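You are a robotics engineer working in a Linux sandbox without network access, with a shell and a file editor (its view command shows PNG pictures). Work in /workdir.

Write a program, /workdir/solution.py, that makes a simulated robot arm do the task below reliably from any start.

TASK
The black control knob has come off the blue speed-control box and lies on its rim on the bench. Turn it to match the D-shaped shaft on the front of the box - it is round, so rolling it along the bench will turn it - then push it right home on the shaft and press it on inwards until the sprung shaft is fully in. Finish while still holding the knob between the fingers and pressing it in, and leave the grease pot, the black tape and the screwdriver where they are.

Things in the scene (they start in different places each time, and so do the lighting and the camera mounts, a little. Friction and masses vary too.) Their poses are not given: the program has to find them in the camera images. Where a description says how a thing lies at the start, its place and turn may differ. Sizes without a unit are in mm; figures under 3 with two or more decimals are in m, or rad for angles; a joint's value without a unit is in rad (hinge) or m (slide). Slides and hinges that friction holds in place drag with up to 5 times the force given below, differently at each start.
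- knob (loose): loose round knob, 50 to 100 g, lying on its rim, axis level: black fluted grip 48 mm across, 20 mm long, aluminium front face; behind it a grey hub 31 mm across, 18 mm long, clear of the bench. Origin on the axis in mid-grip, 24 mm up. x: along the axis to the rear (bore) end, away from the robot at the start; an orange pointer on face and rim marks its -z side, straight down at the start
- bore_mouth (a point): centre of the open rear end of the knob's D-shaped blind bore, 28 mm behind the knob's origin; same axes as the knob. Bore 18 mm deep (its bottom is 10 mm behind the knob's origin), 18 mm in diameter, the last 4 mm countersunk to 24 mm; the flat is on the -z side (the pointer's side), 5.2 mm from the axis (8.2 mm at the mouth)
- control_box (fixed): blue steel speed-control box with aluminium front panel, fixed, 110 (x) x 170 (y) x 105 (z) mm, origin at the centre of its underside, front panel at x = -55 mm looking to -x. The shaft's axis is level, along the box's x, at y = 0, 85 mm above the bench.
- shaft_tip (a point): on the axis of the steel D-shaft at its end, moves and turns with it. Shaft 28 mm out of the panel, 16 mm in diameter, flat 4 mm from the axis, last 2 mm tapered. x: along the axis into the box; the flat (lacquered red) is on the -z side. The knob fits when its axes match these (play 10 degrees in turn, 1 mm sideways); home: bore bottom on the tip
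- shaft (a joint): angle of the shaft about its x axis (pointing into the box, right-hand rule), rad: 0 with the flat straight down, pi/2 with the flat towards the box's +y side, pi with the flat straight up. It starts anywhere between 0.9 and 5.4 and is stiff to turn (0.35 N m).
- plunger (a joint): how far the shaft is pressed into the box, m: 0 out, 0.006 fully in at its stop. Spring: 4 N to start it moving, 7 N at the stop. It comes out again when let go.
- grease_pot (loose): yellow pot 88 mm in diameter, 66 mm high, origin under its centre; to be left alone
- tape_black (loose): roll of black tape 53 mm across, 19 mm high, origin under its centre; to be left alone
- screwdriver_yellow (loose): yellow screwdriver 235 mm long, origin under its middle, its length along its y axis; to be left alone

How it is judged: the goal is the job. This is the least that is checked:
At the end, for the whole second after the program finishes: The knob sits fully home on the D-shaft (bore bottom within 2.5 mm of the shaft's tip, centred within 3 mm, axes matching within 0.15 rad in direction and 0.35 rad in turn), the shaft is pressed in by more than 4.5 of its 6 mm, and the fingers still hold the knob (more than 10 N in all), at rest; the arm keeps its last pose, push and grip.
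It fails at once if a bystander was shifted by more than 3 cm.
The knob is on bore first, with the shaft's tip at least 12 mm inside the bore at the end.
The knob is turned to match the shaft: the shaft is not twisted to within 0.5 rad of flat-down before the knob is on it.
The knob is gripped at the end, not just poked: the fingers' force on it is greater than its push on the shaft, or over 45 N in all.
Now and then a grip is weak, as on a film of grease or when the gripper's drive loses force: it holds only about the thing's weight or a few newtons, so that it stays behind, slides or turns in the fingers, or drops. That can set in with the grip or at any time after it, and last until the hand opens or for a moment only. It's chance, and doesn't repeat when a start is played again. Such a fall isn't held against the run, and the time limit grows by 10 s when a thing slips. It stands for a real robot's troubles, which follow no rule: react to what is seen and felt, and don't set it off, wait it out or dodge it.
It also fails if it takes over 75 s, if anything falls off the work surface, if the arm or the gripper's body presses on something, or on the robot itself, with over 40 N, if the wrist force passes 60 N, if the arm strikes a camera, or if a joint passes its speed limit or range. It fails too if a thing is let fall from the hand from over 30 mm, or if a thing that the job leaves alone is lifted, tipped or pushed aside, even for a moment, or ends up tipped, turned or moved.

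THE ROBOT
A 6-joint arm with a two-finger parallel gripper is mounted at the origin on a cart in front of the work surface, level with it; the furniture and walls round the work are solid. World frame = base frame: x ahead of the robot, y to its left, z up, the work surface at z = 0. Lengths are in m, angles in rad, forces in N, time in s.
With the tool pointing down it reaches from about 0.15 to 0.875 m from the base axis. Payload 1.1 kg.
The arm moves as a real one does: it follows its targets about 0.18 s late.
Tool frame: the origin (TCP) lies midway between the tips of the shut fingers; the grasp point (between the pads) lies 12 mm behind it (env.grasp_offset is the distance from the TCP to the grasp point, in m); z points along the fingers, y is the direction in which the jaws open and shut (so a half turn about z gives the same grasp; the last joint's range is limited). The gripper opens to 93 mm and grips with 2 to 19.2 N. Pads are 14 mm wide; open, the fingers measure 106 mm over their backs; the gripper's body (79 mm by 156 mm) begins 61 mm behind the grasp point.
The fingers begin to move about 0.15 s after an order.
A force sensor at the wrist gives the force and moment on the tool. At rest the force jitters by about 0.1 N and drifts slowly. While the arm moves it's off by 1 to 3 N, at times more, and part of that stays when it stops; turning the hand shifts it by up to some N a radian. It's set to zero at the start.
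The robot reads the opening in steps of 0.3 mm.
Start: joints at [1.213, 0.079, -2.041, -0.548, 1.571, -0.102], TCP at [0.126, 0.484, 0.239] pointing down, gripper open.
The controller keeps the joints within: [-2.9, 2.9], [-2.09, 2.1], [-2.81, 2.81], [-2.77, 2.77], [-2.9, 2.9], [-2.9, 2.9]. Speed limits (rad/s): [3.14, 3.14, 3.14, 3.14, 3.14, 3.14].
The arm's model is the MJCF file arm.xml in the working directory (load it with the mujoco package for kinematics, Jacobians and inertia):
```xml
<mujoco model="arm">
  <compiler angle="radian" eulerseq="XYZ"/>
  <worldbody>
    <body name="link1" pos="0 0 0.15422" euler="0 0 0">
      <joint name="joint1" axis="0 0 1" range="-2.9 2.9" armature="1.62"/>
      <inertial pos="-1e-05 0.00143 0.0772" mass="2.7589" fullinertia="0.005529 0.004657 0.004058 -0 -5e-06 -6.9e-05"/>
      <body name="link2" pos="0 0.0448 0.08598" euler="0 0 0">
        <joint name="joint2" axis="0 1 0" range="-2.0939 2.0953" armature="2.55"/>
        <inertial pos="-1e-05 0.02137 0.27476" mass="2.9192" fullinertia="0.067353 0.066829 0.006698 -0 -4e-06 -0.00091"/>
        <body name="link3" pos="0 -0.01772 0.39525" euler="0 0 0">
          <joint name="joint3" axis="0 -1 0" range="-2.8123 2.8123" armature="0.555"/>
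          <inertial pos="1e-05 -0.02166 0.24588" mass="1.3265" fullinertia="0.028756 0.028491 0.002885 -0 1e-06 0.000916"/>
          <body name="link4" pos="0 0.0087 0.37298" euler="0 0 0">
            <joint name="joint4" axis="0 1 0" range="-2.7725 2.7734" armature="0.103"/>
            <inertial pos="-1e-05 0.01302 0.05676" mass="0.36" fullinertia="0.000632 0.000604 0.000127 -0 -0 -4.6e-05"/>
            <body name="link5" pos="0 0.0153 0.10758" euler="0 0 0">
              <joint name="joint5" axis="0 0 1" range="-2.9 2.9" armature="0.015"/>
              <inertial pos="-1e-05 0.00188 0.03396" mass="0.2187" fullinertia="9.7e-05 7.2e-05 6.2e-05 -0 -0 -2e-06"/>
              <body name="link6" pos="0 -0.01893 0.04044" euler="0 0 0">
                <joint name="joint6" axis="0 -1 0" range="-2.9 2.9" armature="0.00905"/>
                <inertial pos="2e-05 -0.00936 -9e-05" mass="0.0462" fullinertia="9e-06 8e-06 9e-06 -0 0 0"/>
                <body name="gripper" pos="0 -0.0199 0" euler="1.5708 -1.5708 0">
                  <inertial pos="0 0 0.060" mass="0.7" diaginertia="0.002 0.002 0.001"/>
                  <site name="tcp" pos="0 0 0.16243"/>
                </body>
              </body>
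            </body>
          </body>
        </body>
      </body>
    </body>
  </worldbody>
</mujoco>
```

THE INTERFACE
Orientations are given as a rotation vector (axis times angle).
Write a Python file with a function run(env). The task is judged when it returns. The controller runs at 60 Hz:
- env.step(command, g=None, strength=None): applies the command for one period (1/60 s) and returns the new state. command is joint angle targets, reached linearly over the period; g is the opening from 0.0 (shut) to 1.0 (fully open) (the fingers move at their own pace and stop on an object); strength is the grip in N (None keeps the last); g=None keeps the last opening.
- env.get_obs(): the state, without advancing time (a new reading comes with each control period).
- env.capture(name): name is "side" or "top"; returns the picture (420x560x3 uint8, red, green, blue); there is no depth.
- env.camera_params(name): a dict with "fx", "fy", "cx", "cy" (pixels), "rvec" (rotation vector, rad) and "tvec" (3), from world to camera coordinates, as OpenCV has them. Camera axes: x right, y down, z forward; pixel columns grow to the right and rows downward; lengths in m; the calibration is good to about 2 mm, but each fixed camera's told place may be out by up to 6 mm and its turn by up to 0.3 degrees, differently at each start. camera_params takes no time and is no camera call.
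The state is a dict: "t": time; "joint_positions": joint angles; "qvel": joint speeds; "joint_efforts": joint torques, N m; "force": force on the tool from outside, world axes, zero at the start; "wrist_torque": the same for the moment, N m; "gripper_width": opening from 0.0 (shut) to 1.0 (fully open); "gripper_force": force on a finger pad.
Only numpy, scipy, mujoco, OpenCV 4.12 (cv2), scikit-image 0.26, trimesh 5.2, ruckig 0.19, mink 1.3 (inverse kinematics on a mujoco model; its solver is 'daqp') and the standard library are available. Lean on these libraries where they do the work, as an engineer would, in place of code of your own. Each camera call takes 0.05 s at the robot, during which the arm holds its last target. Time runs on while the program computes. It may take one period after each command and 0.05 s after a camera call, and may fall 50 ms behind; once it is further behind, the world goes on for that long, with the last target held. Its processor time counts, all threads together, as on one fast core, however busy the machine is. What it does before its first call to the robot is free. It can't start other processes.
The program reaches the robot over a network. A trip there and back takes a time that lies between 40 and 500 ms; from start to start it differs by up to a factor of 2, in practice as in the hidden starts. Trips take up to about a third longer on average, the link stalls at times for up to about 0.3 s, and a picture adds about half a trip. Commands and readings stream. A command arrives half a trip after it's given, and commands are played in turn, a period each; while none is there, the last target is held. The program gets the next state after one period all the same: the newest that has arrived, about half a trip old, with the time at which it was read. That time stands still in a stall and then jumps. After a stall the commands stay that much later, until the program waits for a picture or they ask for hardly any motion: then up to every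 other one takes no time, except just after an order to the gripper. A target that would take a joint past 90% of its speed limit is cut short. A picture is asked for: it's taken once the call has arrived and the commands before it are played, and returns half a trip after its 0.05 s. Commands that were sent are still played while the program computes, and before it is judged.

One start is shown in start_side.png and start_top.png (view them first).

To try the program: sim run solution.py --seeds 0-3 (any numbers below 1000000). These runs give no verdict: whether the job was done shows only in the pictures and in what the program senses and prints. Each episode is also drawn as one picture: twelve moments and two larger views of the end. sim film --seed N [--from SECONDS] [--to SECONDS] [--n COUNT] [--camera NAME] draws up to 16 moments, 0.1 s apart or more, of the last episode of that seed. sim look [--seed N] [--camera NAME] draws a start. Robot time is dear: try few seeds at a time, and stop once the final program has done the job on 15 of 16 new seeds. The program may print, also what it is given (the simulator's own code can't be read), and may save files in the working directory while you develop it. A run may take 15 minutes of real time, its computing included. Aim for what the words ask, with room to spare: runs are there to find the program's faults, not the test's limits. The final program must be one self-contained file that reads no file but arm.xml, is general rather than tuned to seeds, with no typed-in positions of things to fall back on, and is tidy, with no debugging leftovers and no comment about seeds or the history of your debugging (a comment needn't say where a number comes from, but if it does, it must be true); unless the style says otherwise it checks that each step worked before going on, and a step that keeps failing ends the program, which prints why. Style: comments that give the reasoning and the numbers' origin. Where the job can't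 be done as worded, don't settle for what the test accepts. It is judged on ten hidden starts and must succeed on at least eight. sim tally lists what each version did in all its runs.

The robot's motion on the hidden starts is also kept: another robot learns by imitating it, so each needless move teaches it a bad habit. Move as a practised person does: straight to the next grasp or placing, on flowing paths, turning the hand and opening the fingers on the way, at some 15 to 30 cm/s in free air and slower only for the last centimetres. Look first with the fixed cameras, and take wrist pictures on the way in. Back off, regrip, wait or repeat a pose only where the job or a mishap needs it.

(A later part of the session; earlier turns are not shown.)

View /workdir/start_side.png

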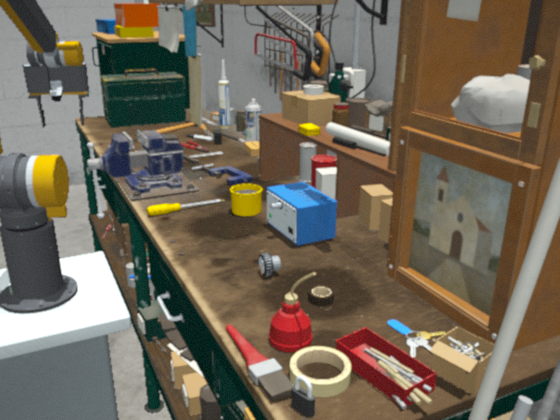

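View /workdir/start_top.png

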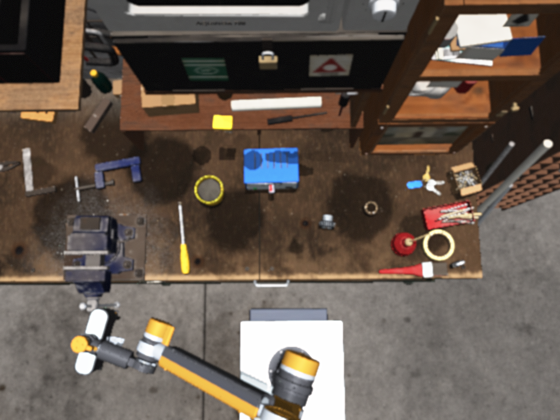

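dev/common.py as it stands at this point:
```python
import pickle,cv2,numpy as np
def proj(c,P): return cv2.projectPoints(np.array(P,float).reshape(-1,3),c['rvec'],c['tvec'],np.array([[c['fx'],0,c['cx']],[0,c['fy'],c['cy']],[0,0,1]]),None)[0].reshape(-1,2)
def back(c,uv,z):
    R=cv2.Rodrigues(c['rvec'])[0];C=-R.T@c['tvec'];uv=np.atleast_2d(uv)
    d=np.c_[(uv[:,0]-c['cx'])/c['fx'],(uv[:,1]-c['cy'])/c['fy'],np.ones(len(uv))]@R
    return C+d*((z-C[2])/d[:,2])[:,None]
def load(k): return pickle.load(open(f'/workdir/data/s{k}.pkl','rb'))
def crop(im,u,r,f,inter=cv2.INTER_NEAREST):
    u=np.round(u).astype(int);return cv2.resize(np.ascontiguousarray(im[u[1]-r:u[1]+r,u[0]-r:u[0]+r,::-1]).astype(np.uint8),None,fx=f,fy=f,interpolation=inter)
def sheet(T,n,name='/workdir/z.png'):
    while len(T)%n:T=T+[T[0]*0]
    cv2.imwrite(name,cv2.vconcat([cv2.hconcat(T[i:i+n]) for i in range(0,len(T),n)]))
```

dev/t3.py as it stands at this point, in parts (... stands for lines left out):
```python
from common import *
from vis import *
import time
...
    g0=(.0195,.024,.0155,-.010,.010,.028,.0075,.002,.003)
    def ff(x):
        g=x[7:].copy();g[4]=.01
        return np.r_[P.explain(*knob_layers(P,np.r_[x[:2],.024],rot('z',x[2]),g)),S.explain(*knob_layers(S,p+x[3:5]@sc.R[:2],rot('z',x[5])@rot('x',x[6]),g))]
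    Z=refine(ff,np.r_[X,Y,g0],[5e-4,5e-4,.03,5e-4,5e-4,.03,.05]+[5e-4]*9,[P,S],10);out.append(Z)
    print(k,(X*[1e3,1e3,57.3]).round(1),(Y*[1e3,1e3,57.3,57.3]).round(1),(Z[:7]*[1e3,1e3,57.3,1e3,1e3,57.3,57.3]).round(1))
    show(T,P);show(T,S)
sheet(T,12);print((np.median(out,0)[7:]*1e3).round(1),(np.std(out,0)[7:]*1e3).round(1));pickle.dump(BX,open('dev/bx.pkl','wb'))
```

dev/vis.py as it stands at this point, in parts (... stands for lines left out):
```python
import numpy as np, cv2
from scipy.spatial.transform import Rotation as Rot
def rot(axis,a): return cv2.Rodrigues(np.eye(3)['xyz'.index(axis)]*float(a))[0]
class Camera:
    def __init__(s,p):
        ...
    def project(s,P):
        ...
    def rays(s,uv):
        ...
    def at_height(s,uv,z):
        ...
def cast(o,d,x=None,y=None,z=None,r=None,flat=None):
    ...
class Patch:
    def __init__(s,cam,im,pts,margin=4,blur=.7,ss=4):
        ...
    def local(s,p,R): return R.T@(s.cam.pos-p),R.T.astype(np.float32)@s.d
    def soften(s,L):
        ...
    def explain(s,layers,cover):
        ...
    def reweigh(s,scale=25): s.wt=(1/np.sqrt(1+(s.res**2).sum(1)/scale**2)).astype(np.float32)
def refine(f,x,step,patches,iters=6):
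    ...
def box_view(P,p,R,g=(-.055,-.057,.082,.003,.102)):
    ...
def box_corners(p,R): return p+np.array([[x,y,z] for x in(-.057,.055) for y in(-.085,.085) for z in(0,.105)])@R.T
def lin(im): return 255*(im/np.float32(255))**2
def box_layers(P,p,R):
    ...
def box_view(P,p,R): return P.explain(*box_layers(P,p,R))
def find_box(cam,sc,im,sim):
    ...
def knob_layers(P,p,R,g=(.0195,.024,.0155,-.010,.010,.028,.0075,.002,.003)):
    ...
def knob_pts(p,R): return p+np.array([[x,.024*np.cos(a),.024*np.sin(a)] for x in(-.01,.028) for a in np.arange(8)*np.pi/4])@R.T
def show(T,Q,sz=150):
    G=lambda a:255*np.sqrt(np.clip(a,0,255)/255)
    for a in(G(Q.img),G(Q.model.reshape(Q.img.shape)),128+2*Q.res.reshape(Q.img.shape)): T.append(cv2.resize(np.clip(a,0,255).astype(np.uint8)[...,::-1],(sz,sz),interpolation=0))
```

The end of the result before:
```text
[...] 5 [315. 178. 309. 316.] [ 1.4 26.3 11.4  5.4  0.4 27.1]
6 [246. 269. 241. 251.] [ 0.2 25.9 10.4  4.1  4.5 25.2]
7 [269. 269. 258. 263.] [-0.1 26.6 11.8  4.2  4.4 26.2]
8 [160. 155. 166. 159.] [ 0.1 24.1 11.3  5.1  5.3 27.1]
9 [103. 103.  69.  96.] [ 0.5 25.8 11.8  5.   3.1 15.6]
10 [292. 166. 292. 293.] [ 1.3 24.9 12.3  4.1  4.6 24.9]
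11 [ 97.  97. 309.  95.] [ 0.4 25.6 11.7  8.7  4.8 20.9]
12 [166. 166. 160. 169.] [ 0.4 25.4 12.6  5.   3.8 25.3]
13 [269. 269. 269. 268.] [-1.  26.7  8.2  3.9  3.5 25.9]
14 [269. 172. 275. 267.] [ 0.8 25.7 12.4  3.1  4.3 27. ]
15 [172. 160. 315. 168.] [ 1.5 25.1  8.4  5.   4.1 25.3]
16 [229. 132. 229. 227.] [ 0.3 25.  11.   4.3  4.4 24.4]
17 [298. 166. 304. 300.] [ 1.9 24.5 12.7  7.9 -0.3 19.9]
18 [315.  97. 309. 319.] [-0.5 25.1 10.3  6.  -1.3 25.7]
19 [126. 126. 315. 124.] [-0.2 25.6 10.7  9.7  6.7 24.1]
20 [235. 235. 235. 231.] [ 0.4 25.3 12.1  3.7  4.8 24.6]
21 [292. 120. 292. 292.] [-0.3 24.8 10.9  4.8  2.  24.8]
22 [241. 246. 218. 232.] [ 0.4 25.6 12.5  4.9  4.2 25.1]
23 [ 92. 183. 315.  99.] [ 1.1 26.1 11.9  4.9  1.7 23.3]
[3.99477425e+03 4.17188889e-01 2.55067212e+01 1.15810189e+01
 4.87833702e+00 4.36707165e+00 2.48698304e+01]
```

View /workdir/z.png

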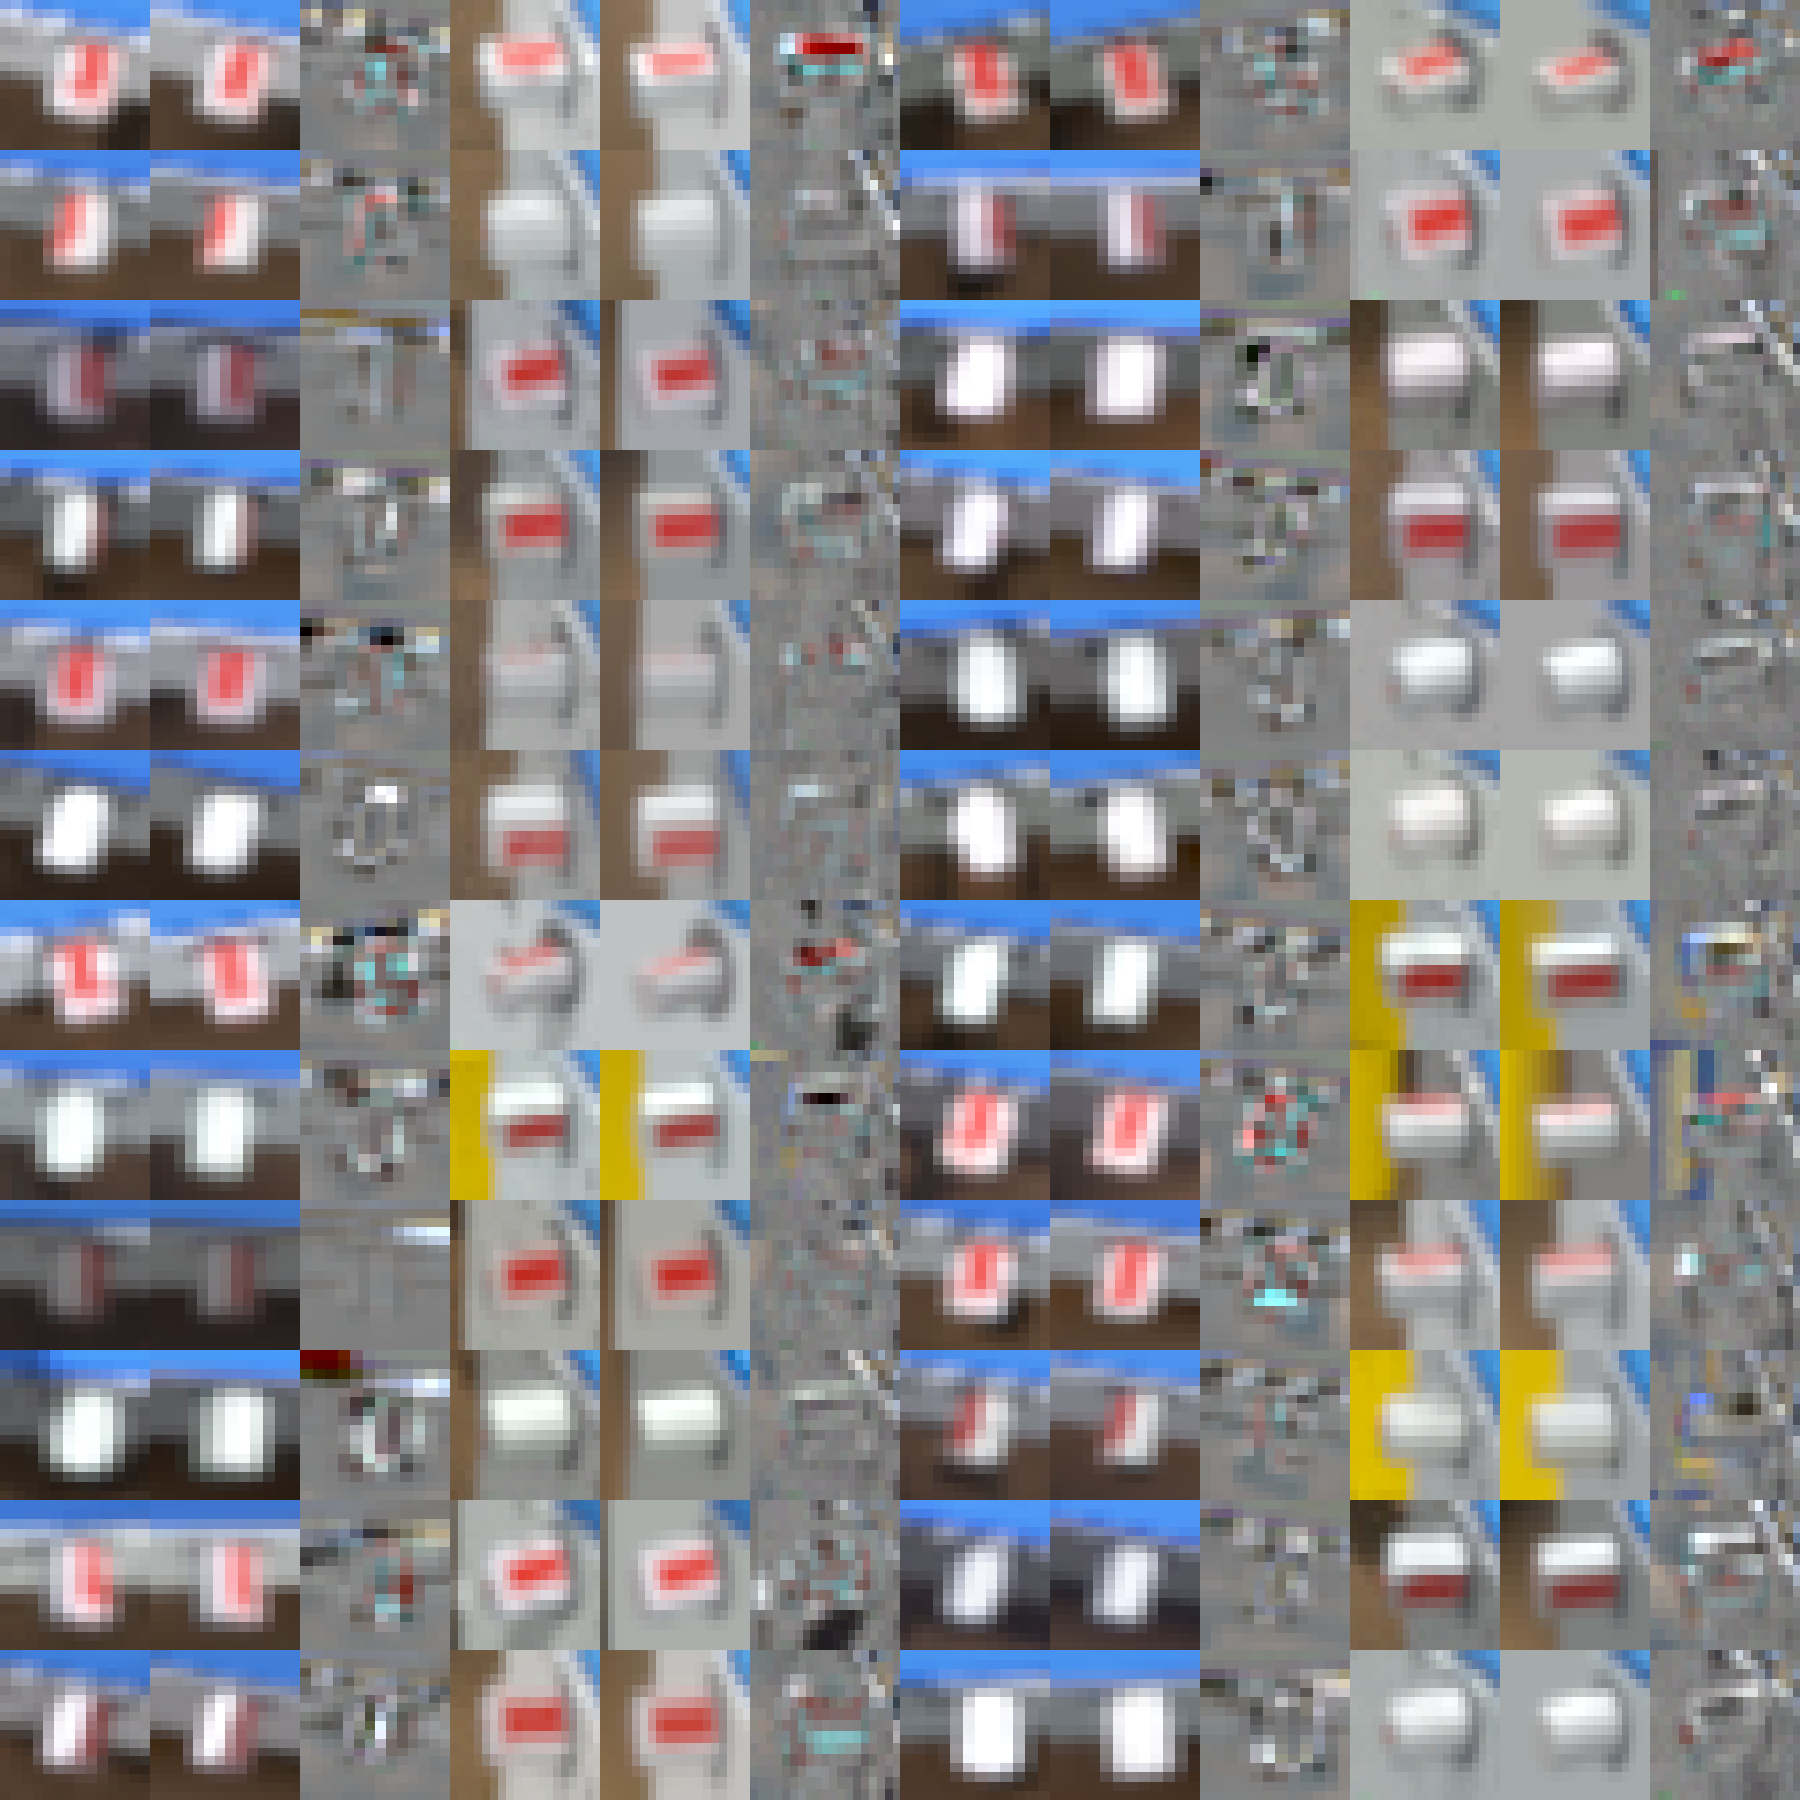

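```bash
cd /workdir; sed -i 's/^def lin(im).*/def lin(im): return im/' dev/vis.py; sed -i 's/G=lambda a:255\*np.sqrt(np.clip(a,0,255)\/255)/G=lambda a:a/; s/blur=.7,/blur=.75,/' dev/vis.py
export OMP_NUM_THREADS=1 OPENBLAS_NUM_THREADS=1; python dev/t3.py | tail -1
cat > dev/t4.py <<'E'
from common import *
from vis import *
import time,sys
BX=pickle.load(open('dev/bx.pkl','rb'))
def shaft_view(P,p,Rb,th,g):
    R=Rb@rot('x',th);o,d=P.local(p,R)
    ts,fs=cast(o,d,x=(g[0],.0267),z=(-.004,1),r=.008)
    tc,fc=cast(o,d,x=(g[1],.0267),r=g[2])
    tr,fr=cast(o,d,x=(g[4],g[5]),y=(-g[3],g[3]),z=(g[6],0))
    red=(tr<ts)&(tr<tc);S=(ts<tc)&~red;C=(tc<ts)&~red
    x,y,z=o[:,None].astype(np.float32)+d*ts
    flat=S&(fs==2);cyl=S&(fs==3);tip=S&(fs==0)
    mark=tip&(z<-.001)&(abs(y)<.004)
    n=Rb.T@R@np.array([0*y,y,z])/.008
    on=S|C|red
    L=[red,mark,flat,cyl,cyl*n[1],cyl*n[2],tip,C,P.box[0][2]&~on,P.box[0][3]&~on]+[l&~on for l in P.box[0][:2]]
    B=P.soften(L+[on|P.box[1]]);A=np.vstack([B[:-1],P.bg*(1-B[-1])]).astype(float)
    Y=P.Y;N=A@A.T
    c0=np.linalg.solve(N+.02*np.eye(len(A)),A@Y[:,0]+.02*130)
    w=np.r_[3,.3,[50]*8,[.001]*(len(A)-10)];m=np.r_[135,60,[0]*(len(A)-2)]
    c1=np.linalg.solve(N+np.diag(w),A@Y[:,1]+w*m)
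    P.r=np.c_[Y[:,0]-A.T@c0,Y[:,1]-A.T@c1];P.c1=c1
    P.model=np.c_[A.T@c0+A.T@c1/2,A.T@c0-A.T@c1/2,A.T@c0-A.T@c1/2];P.res=P.r[:,[1,0,0]]
    return np.r_[P.r[:,0]*.6,P.r[:,1],np.sqrt(w)*(c1-m)]
g0=np.array([0.0005,.0255,.0115,.004,.0045,.025,-.0045])
T=[];out=[]
ths=np.arange(.8,5.55,.07)
import matplotlib
E
sed -i '$d' dev/t4.py; cat >> dev/t4.py <<'E'
for k in range(24):
    d=load(k);cam,sc,pb,yb=BX[k];Rb=rot('z',yb);p=pb+Rb@[-.083,0,.085]
    pts=p+np.array([[x,.008*np.cos(a),.008*np.sin(a)] for x in(0,.026) for a in np.arange(8)*np.pi/4])@Rb.T
    Ps=[Patch(c,d[n][0],pts,margin=2,ss=13) for c,n in((cam,'top'),(sc,'side'))]
    for P,n in zip(Ps,('top','side')):
        P.box=box_layers(P,pb,Rb);P.bg=P.bg[[0,2,6,8]]+.5*P.bg[[[1,3],[1,5],[3,7],[5,7]]].sum(1)+.25*P.bg[4]
        u=P.cam.project(pb+np.array([[-.056,y,z] for y in np.linspace(-.04,.04,9) for z in(.04,.05,.06)])@Rb.T).round().astype(int)
        w=np.median(d[n][0][u[:,1],u[:,0]],0);I=P.img.reshape(-1,3)/w*w.mean()
        P.Y=np.c_[(I[:,0]+I[:,1])/2,I[:,0]-I[:,1]]
    t0=time.time()
    c=np.array([[(shaft_view(P,p,Rb,t,g0)**2).sum() for P in Ps] for t in ths]);C=np.log(c).sum(1);th=ths[C.argmin()];t0=time.time()-t0
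    f=lambda x:np.concatenate([shaft_view(P,p,Rb,x[0],x[1:]) for P in Ps])
    ok=np.degrees(ths[C<C.min()+.25])
    Z=refine(f,np.r_[th,g0],[.06]+[6e-4]*6+[3e-4],[],8);out.append(Z)
    print(k,np.degrees([th,*ths[c.argmin(0)],Z[0]]).round(),ok[[0,-1]].round(),(Z[1:]*1e3).round(1),[round(P.c1[0]) for P in Ps],round(t0,2))
    for P in Ps:show(T,P)
sheet(T,12);print(np.median(out,0)*1e3)
E
python dev/t4.py
```

View /workdir/z.png

```text
[19.4 25.1 15.8 -9.2 10.  30.1  8.1  2.   1. ] [0.3 0.8 0.6 0.5 0.  0.5 0.6 1.1 2.8]
0 [190. 194. 186. 190.] [186. 194.] [-0.4 25.6 12.1  3.4  5.5 24.1 -7. ] [151, 120] 0.05
1 [190. 190. 182. 187.] [182. 194.] [ 0.  25.3 11.3  4.2  4.8 24.2 -7.1] [150, 115] 0.05
2 [122. 126.  82. 115.] [114. 126.] [-0.4 24.9 11.5  4.8  3.7 25.8 -6.4] [143, 134] 0.05
3 [230. 246. 226. 231.] [226. 234.] [-0.8 25.7 10.7  3.5  5.4 24.3 -5.7] [113, 154] 0.05
4 [218. 238. 218. 220.] [214. 222.] [ 0.5 26.  11.   3.3  4.9 24.  -5.9] [111, 148] 0.06
5 [50. 50. 46. 54.] [46. 70.] [ 0.4 26.4  9.5  4.   4.5 25.  -4.5] [135, 135] 0.05
6 [250. 266. 246. 256.] [246. 254.] [-2.2 26.8  9.4  3.7  4.9 25.6 -3.6] [135, 135] 0.05
7 [262. 278. 258. 262.] [258. 270.] [ 0.6 27.  11.3  3.6  4.7 24.7 -3.4] [135, 135] 0.05
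8 [154. 154. 158. 153.] [154. 158.] [-0.5 24.5 11.1  4.8  4.7 25.2 -4.9] [148, 135] 0.05
9 [54. 54. 78. 57.] [46. 74.] [ 0.3 26.3 11.7  4.   4.5 25.  -4.5] [135, 135] 0.05
10 [290. 290. 290. 292.] [286. 299.] [ 0.5 26.  12.5  3.   5.  25.1 -4.2] [135, 132] 0.06
11 [74. 74. 98. 74.] [58. 94.] [-0.1 26.1 11.1  4.2  2.4 21.2 -5. ] [135, 135] 0.05
12 [170. 162. 170. 165.] [162. 174.] [-1.2 25.8 11.9  4.8  4.2 27.3 -5.4] [138, 122] 0.06
13 [270. 286. 266. 268.] [262. 282.] [ 0.9 25.7  8.6  3.1  4.4 25.  -3.4] [135, 135] 0.05
14 [274. 290. 270. 267.] [270. 282.] [ 0.8 25.9 11.3  2.3  5.  25.  -4.1] [132, 141] 0.05
15 [166. 162. 166. 161.] [158. 170.] [ 0.6 26.  14.7  4.5  4.9 27.3 -5.5] [139, 129] 0.05
16 [226. 254. 226. 229.] [222. 230.] [ 4.2 27.7 11.   3.9  4.9 25.2 -3.4] [135, 135] 0.05
17 [170. 166. 174. 166.] [166. 174.] [-0.2 25.4 13.1  4.7  6.  28.5 -6.4] [143, 116] 0.05
18 [46. 46. 46. 16.] [46. 78.] [-0.6 25.3 10.1  4.   4.5 25.  -4.5] [135, 135] 0.06
19 [122. 122. 122. 125.] [118. 126.] [ 0.9 25.7 10.   2.6  5.2 24.  -6.8] [134, 135] 0.05
20 [226. 230. 226. 227.] [222. 230.] [ 0.3 25.2 12.1  3.4  4.9 24.7 -5.8] [150, 155] 0.05
21 [295. 299. 295. 297.] [286. 315.] [ 0.5 25.2 10.2  4.4  4.4 25.4 -3.3] [135, 135] 0.05
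22 [218. 254. 218. 228.] [218. 222.] [ 1.2 25.3 11.7  2.8  5.  24.  -7.5] [92, 150] 0.06
23 [66. 66. 98. 67.] [46. 94.] [ 0.4 26.4  9.9  4.   4.5 25.  -4.5] [135, 135] 0.05
[ 3.29117496e+03  3.11919188e-01  2.57588638e+01  1.12055663e+01
  3.97084505e+00  4.87464176e+00  2.50000000e+01 -4.94930775e+00]
```

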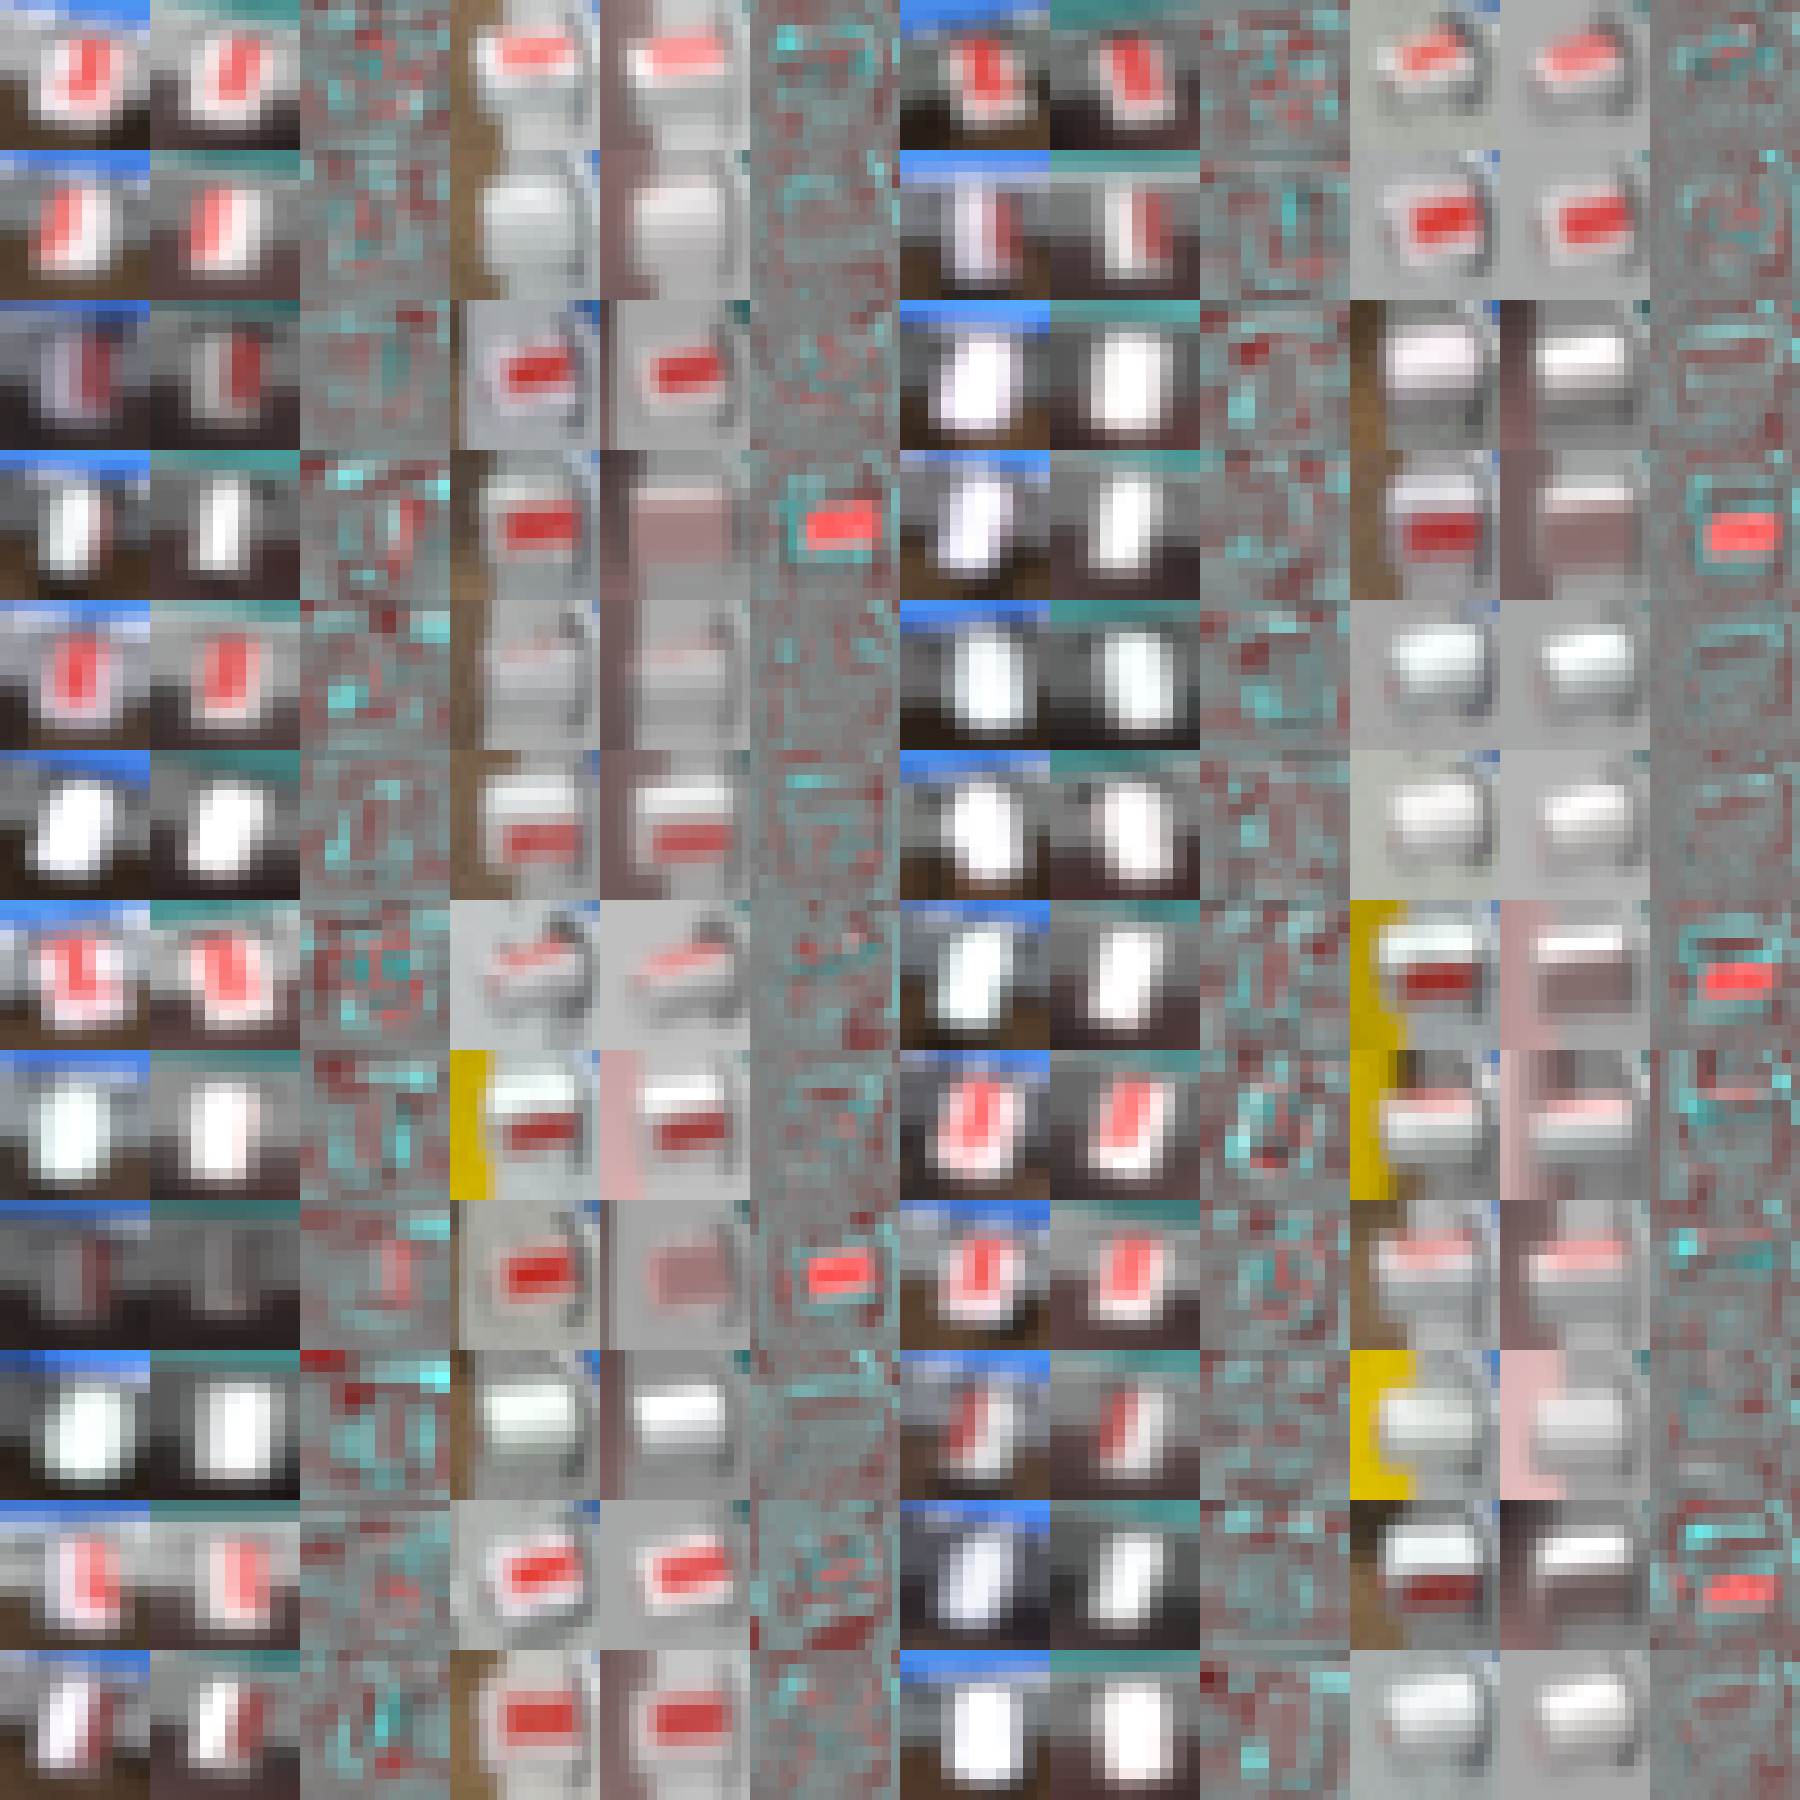

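```bash
cd /workdir; cat > dev/base.py <<'E'
import mujoco
DT=1/60
class Arm:
    def __init__(s,env):
        s.m=mujoco.MjModel.from_xml_path('arm.xml');s.d=mujoco.MjData(s.m);s.env=env
        s.obs=env.get_obs();s.q=np.array(s.obs['joint_positions']);s.p,s.R=s.fk(s.q);s.w=.093;s.log=[];s.tag=''
    def fk(s,q):
        s.d.qpos[:]=q;mujoco.mj_kinematics(s.m,s.d);return s.d.site_xpos[0].copy(),s.d.site_xmat[0].reshape(3,3).copy()
    def ik(s,p,R,q):
        J=np.zeros((6,6))
        for _ in range(30):
            p0,R0=s.fk(q);e=np.r_[p-p0,cv2.Rodrigues(R@R0.T)[0].ravel()]
            if abs(e).max()<2e-5:break
            mujoco.mj_comPos(s.m,s.d);mujoco.mj_jacSite(s.m,s.d,J[:3],J[3:],0)
            q=q+np.clip(J.T@np.linalg.solve(J@J.T+1e-6*np.eye(6),e),-.3,.3)
        return q
    def send(s,p,R,w=None,N=None):
        s.q=s.ik(p,R,s.q);s.p,s.R=p,R
        if w is not None:s.w=w
        o=s.obs=s.env.step(s.q,s.w/.093,N)
        s.log.append((s.tag,p,R,s.w,o))
    def hold(s,t,**k):
        for _ in range(int(t*60)):s.send(s.p,s.R,**k)
    def go(s,pts,R,T,w=None):
        P=np.array([s.p]+pts);R0=s.R;rv=cv2.Rodrigues(R@R0.T)[0];w0=s.w;n=int(T*60)
        for i in range(1,n+1):
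            u=i/n;u=u**3*(10-15*u+6*u*u);Q=P
            while len(Q)>1:Q=Q[:-1]*(1-u)+Q[1:]*u
            s.send(Q[0],cv2.Rodrigues(rv*u)[0]@R0,None if w is None else w0+(w-w0)*u)
def tool(beta): return np.array([[np.sin(beta),0,np.cos(beta)],[0,-1,0],[np.cos(beta),0,-np.sin(beta)]])
def find_knob(cam,im,pb,yb):
    F=(im[...,2]-.55*im[...,0]).astype(np.float32);c=np.array([.5,0,.024])
    P=Patch(cam,im,c+np.array([[-.03,-.03,0],[.03,.03,0]]),margin=3,ss=5);off=cam.project(c)-P.lo
    best=(0,)
    for a in np.radians(np.arange(-90,91,10)):
        L,_=knob_layers(P,c,rot('z',a));t=(np.array([60,0,15,45,0,0,100,0,0,60])@P.soften(L)).reshape(P.h,P.w).astype(np.float32)
        u0=cam.project([[.72,.33,0],[.35,-.3,0]]).astype(int)
        r=cv2.matchTemplate(F[u0[0,1]:u0[1,1],u0[0,0]:u0[1,0]],t,cv2.TM_CCOEFF_NORMED);_,v,_,u=cv2.minMaxLoc(r)
        if v>best[0]:best=(v,cam.at_height(u+u0[0]+off,.024),a)
    return best
def fit_knob(cam,sc,im,sim,pb,yb):
    v,p,a=find_knob(cam,im,pb,yb)
    P=Patch(cam,im,knob_pts(p,rot('z',a)),ss=8,margin=5);S=Patch(sc,sim,knob_pts(p,rot('z',a)),ss=8,margin=5)
    f=lambda x:np.concatenate([Q.explain(*knob_layers(Q,np.r_[x[:2],.024],rot('z',x[2])@rot('x',x[3]))) for Q in(P,S)])
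    X=refine(lambda x:f([*x,0]),[*p[:2],a],[1e-3,1e-3,.04],[P,S],8)
    th=np.radians(np.arange(0,360,4.));c=[]
    for t in th:
        f([*X,t]);c.append(sum(((Q.res[:,0]-Q.res[:,2])**2*Q.wt).sum() for Q in(P,S)))
    return np.r_[X[:2],.024],X[2],th[np.argmin(c)],v
E
cat > dev/e1.py <<'E'
import pickle
def run(env):
    cam=Camera(env.camera_params('top'));sc=Camera(env.camera_params('side'))
    im=env.capture('top');sim=env.capture('side');s0=sc.pos.copy()
    pb,yb=find_box(cam,sc,im,sim);dx=(s0-sc.pos)@sc.R[0]*.55*sc.R[0]*[1,1,0];cam.pos+=dx;sc.pos+=dx;pb+=dx
    A=Arm(env);B=np.radians(60);pics=[(im,sim,A.q)]
    p,a,th,v=fit_knob(cam,sc,im,sim,pb,yb);print(p,np.degrees([a,th]),v)
    s=1 if p[1]>0 else -1
    for phi,T in((20,1.4),(20,.8),(0,1.4)):
        phi=-s*np.radians(phi);K=rot('z',a)@rot('x',phi);R=K@tool(B);e=-s*rot('z',a)[:,1];j=-s*K[:,1]
        H=lambda c,m:c+m*j+.008*R[:,2]
        h=H(p-.010*e,.012);A.tag='go'
        A.go([h-.12*R[:,2],h-.06*R[:,2],h],R,2.6 if len(pics)==1 else 1.6,.072)
        A.tag='roll';A.go([H(p+.05*e,.003)],R,T,.054)
        A.tag='close';A.go([H(p+.05*e,0)],R,.2);A.hold(.7,w=.03,N=19.2);print('w',A.obs['gripper_width']*93,A.obs['gripper_force'],A.obs['force'],(A.fk(A.obs['joint_positions'])[0]-A.p)*1e3)
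        pics.append((env.capture('top'),env.capture('side'),A.q))
        A.tag='open';A.hold(.5,w=.054);A.go([A.p-.1*R[:,2],A.p+[-.15,0,.1]],R,1.2);A.hold(.2)
        im=env.capture('top');sim=env.capture('side');pics.append((im,sim,A.q))
        p2,a2,th2,v=fit_knob(cam,sc,im,sim,pb,yb)
        print('moved',((p2-p)@rot('z',a)*1e3).round(1),'yaw',np.degrees(a2-a).round(1),'turn',np.degrees((s*(th2-th))%(2*np.pi)).round(),'exp',np.degrees((p2-p)@e/.024).round(),v)
        p,a,th=p2,a2,th2;s=-s
    pickle.dump((A.log,pics,cam.__dict__,sc.__dict__),open('/workdir/data/e1_%d.pkl'%(pb[1]*1e3),'wb'))
E
cat dev/vis.py dev/base.py dev/e1.py > dev/x1.py; sim run dev/x1.py --seeds 0-1
```

```text
seed 0: ran (24.07 s, 0.47 s of it while the program computed)
  peaks (forces smoothed over 0.04 s; joint_speed as a share of its limit): {'wrist_N': 8.53, 'joint_speed': 0.48}
  printed:
    [0.43805332 0.22435594 0.024     ] [43.46205676  0.        ] 0.965267539024353
    w 47.49671391752578 19.200722873210907 [ 0.68879328 -0.68415648  1.16935762] [ 0.44561032 -0.17965977  0.22165482]
    moved [ -0.1 -49.9   0. ] yaw 1.1 turn 124.0 exp 119.0 0.9250955581665039
    w 47.49671391752578 19.213290810585022 [-2.72955104  1.65850064  7.88298209] [-1.01289875  2.04073449  1.46682926]
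    moved [ 0.4 52.7  0. ] yaw -1.1 turn 128.0 exp 126.0 0.9665622115135193
    w 47.49671391752578 19.19910103082657 [ 0.7070515  -0.31835035  0.55880696] [ 0.50760729 -0.14026362  0.45909994]
    moved [ -0.2 -49.6   0. ] yaw 0.2 turn 124.0 exp 118.0 0.9361268281936646
seed 1: ran (23.26 s, 0.46 s of it while the program computed)
  peaks (forces smoothed over 0.04 s; joint_speed as a share of its limit): {'wrist_N': 6.98, 'joint_speed': 0.58}
  printed:
    [ 0.49876087 -0.00135172  0.024     ] [-12.44900038 352.        ] 0.9648597836494446
    w 47.49671391752578 19.20042246580124 [-0.86207609  1.22659021  0.76985781] [0.32020536 0.31125954 0.28733055]
    moved [-0.4 57.9  0. ] yaw 0.8 turn 136.0 exp 138.0 0.8634284138679504
    w 47.49671391752578 19.202559292316437 [-2.36972636 -2.67544684  5.56630482] [ 0.05674524 -1.51744668  1.35810777]
    moved [  0.8 -44.5   0. ] yaw -0.5 turn 108.0 exp 106.0 0.9794814586639404
    w 47.49671391752578 19.199489951133728 [-0.73666436  0.76848514  0.24243099] [0.3277245  0.25408545 0.32649032]
    moved [-1.  56.9  0. ] yaw 0.5 turn 140.0 exp 136.0 0.8841044306755066
seed 0 drawn, picture: /workdir/pics/film_26_0.png
seed 1 drawn, picture: /workdir/pics/film_26_1.png
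2 run
```

View /workdir/pics/film_26_0.png

```bash
cd /workdir; ls data | grep e1; python -c "import matplotlib" ; cat > dev/v5.py <<'E'
from common import *
from vis import *
import glob
exec(open('/workdir/dev/base.py').read())
A=Arm.__new__(Arm);A.m=mujoco.MjModel.from_xml_path('arm.xml');A.d=mujoco.MjData(A.m)
T=[]
for f in sorted(glob.glob('data/e1_*')):
    log,pics,c,s=pickle.load(open(f,'rb'));C=[Camera.__new__(Camera) for _ in 'ab'];C[0].__dict__=c;C[1].__dict__=s
    for im in pics[1],pics[3]:
        p,R=A.fk(im[2])
        for cam,I in zip(C,im[:2]):
            u=cam.project(p-.1*R[:,2]).round();t=crop(np.pad(I,((100,100),(100,100),(0,0))),u+100,90,5,cv2.INTER_CUBIC)
            for Q in list(A.d.xpos[3:])+[p]+[p+R@[x,y,z] for x in(-.021,.021) for y in(-.078,.078) for z in(-.073,)]+[p+R@[-.058,0,-.073]]:
                cv2.circle(t,tuple(((cam.project(Q)-u+90.5)*5).astype(int)),3,(0,255,0),-1)
            if len(T)<4:T.append(t)
    for i,(tag,p,R,w,o) in enumerate(log):
        if i%8==0 and 130<i<620 and '97' in f or 0: print(i,tag,round(o['t'],2),((A.fk(o['joint_positions'])[0]-p)*1e3).round(1),o['force'].round(1),round(w*1e3,1),round(o['gripper_width']*93,1),round(o['gripper_force'],1))
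sheet(T,2)
E
python dev/v5.py
```

View /workdir/z.png

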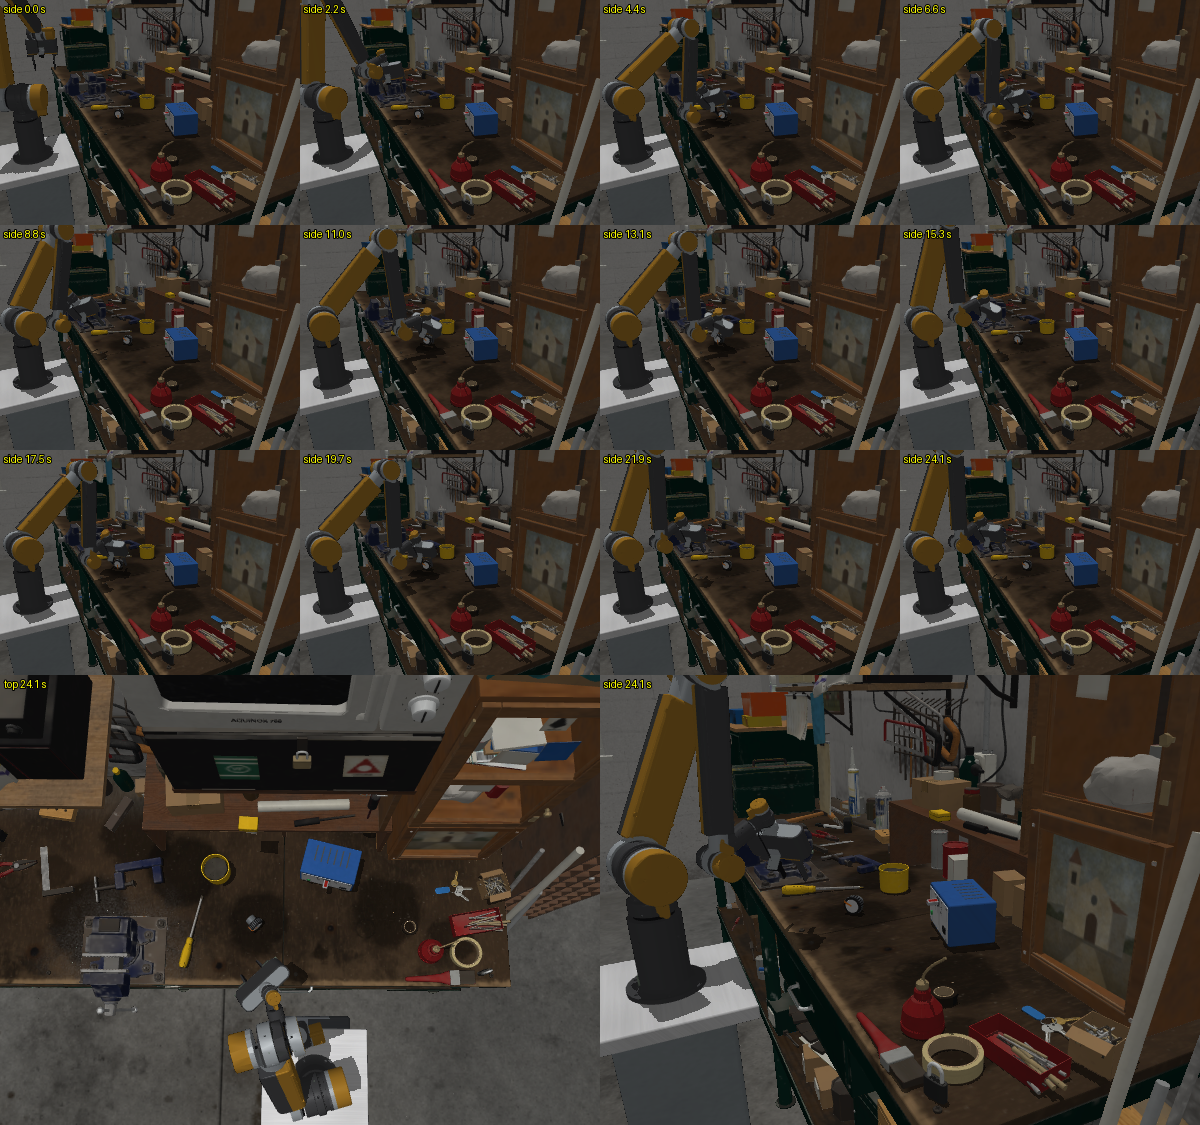

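```text
e1_-45.pkl
e1_95.pkl
Traceback (most recent call last):
  File "<string>", line 1, in <module>
    import matplotlib
ModuleNotFoundError: No module named 'matplotlib'
```

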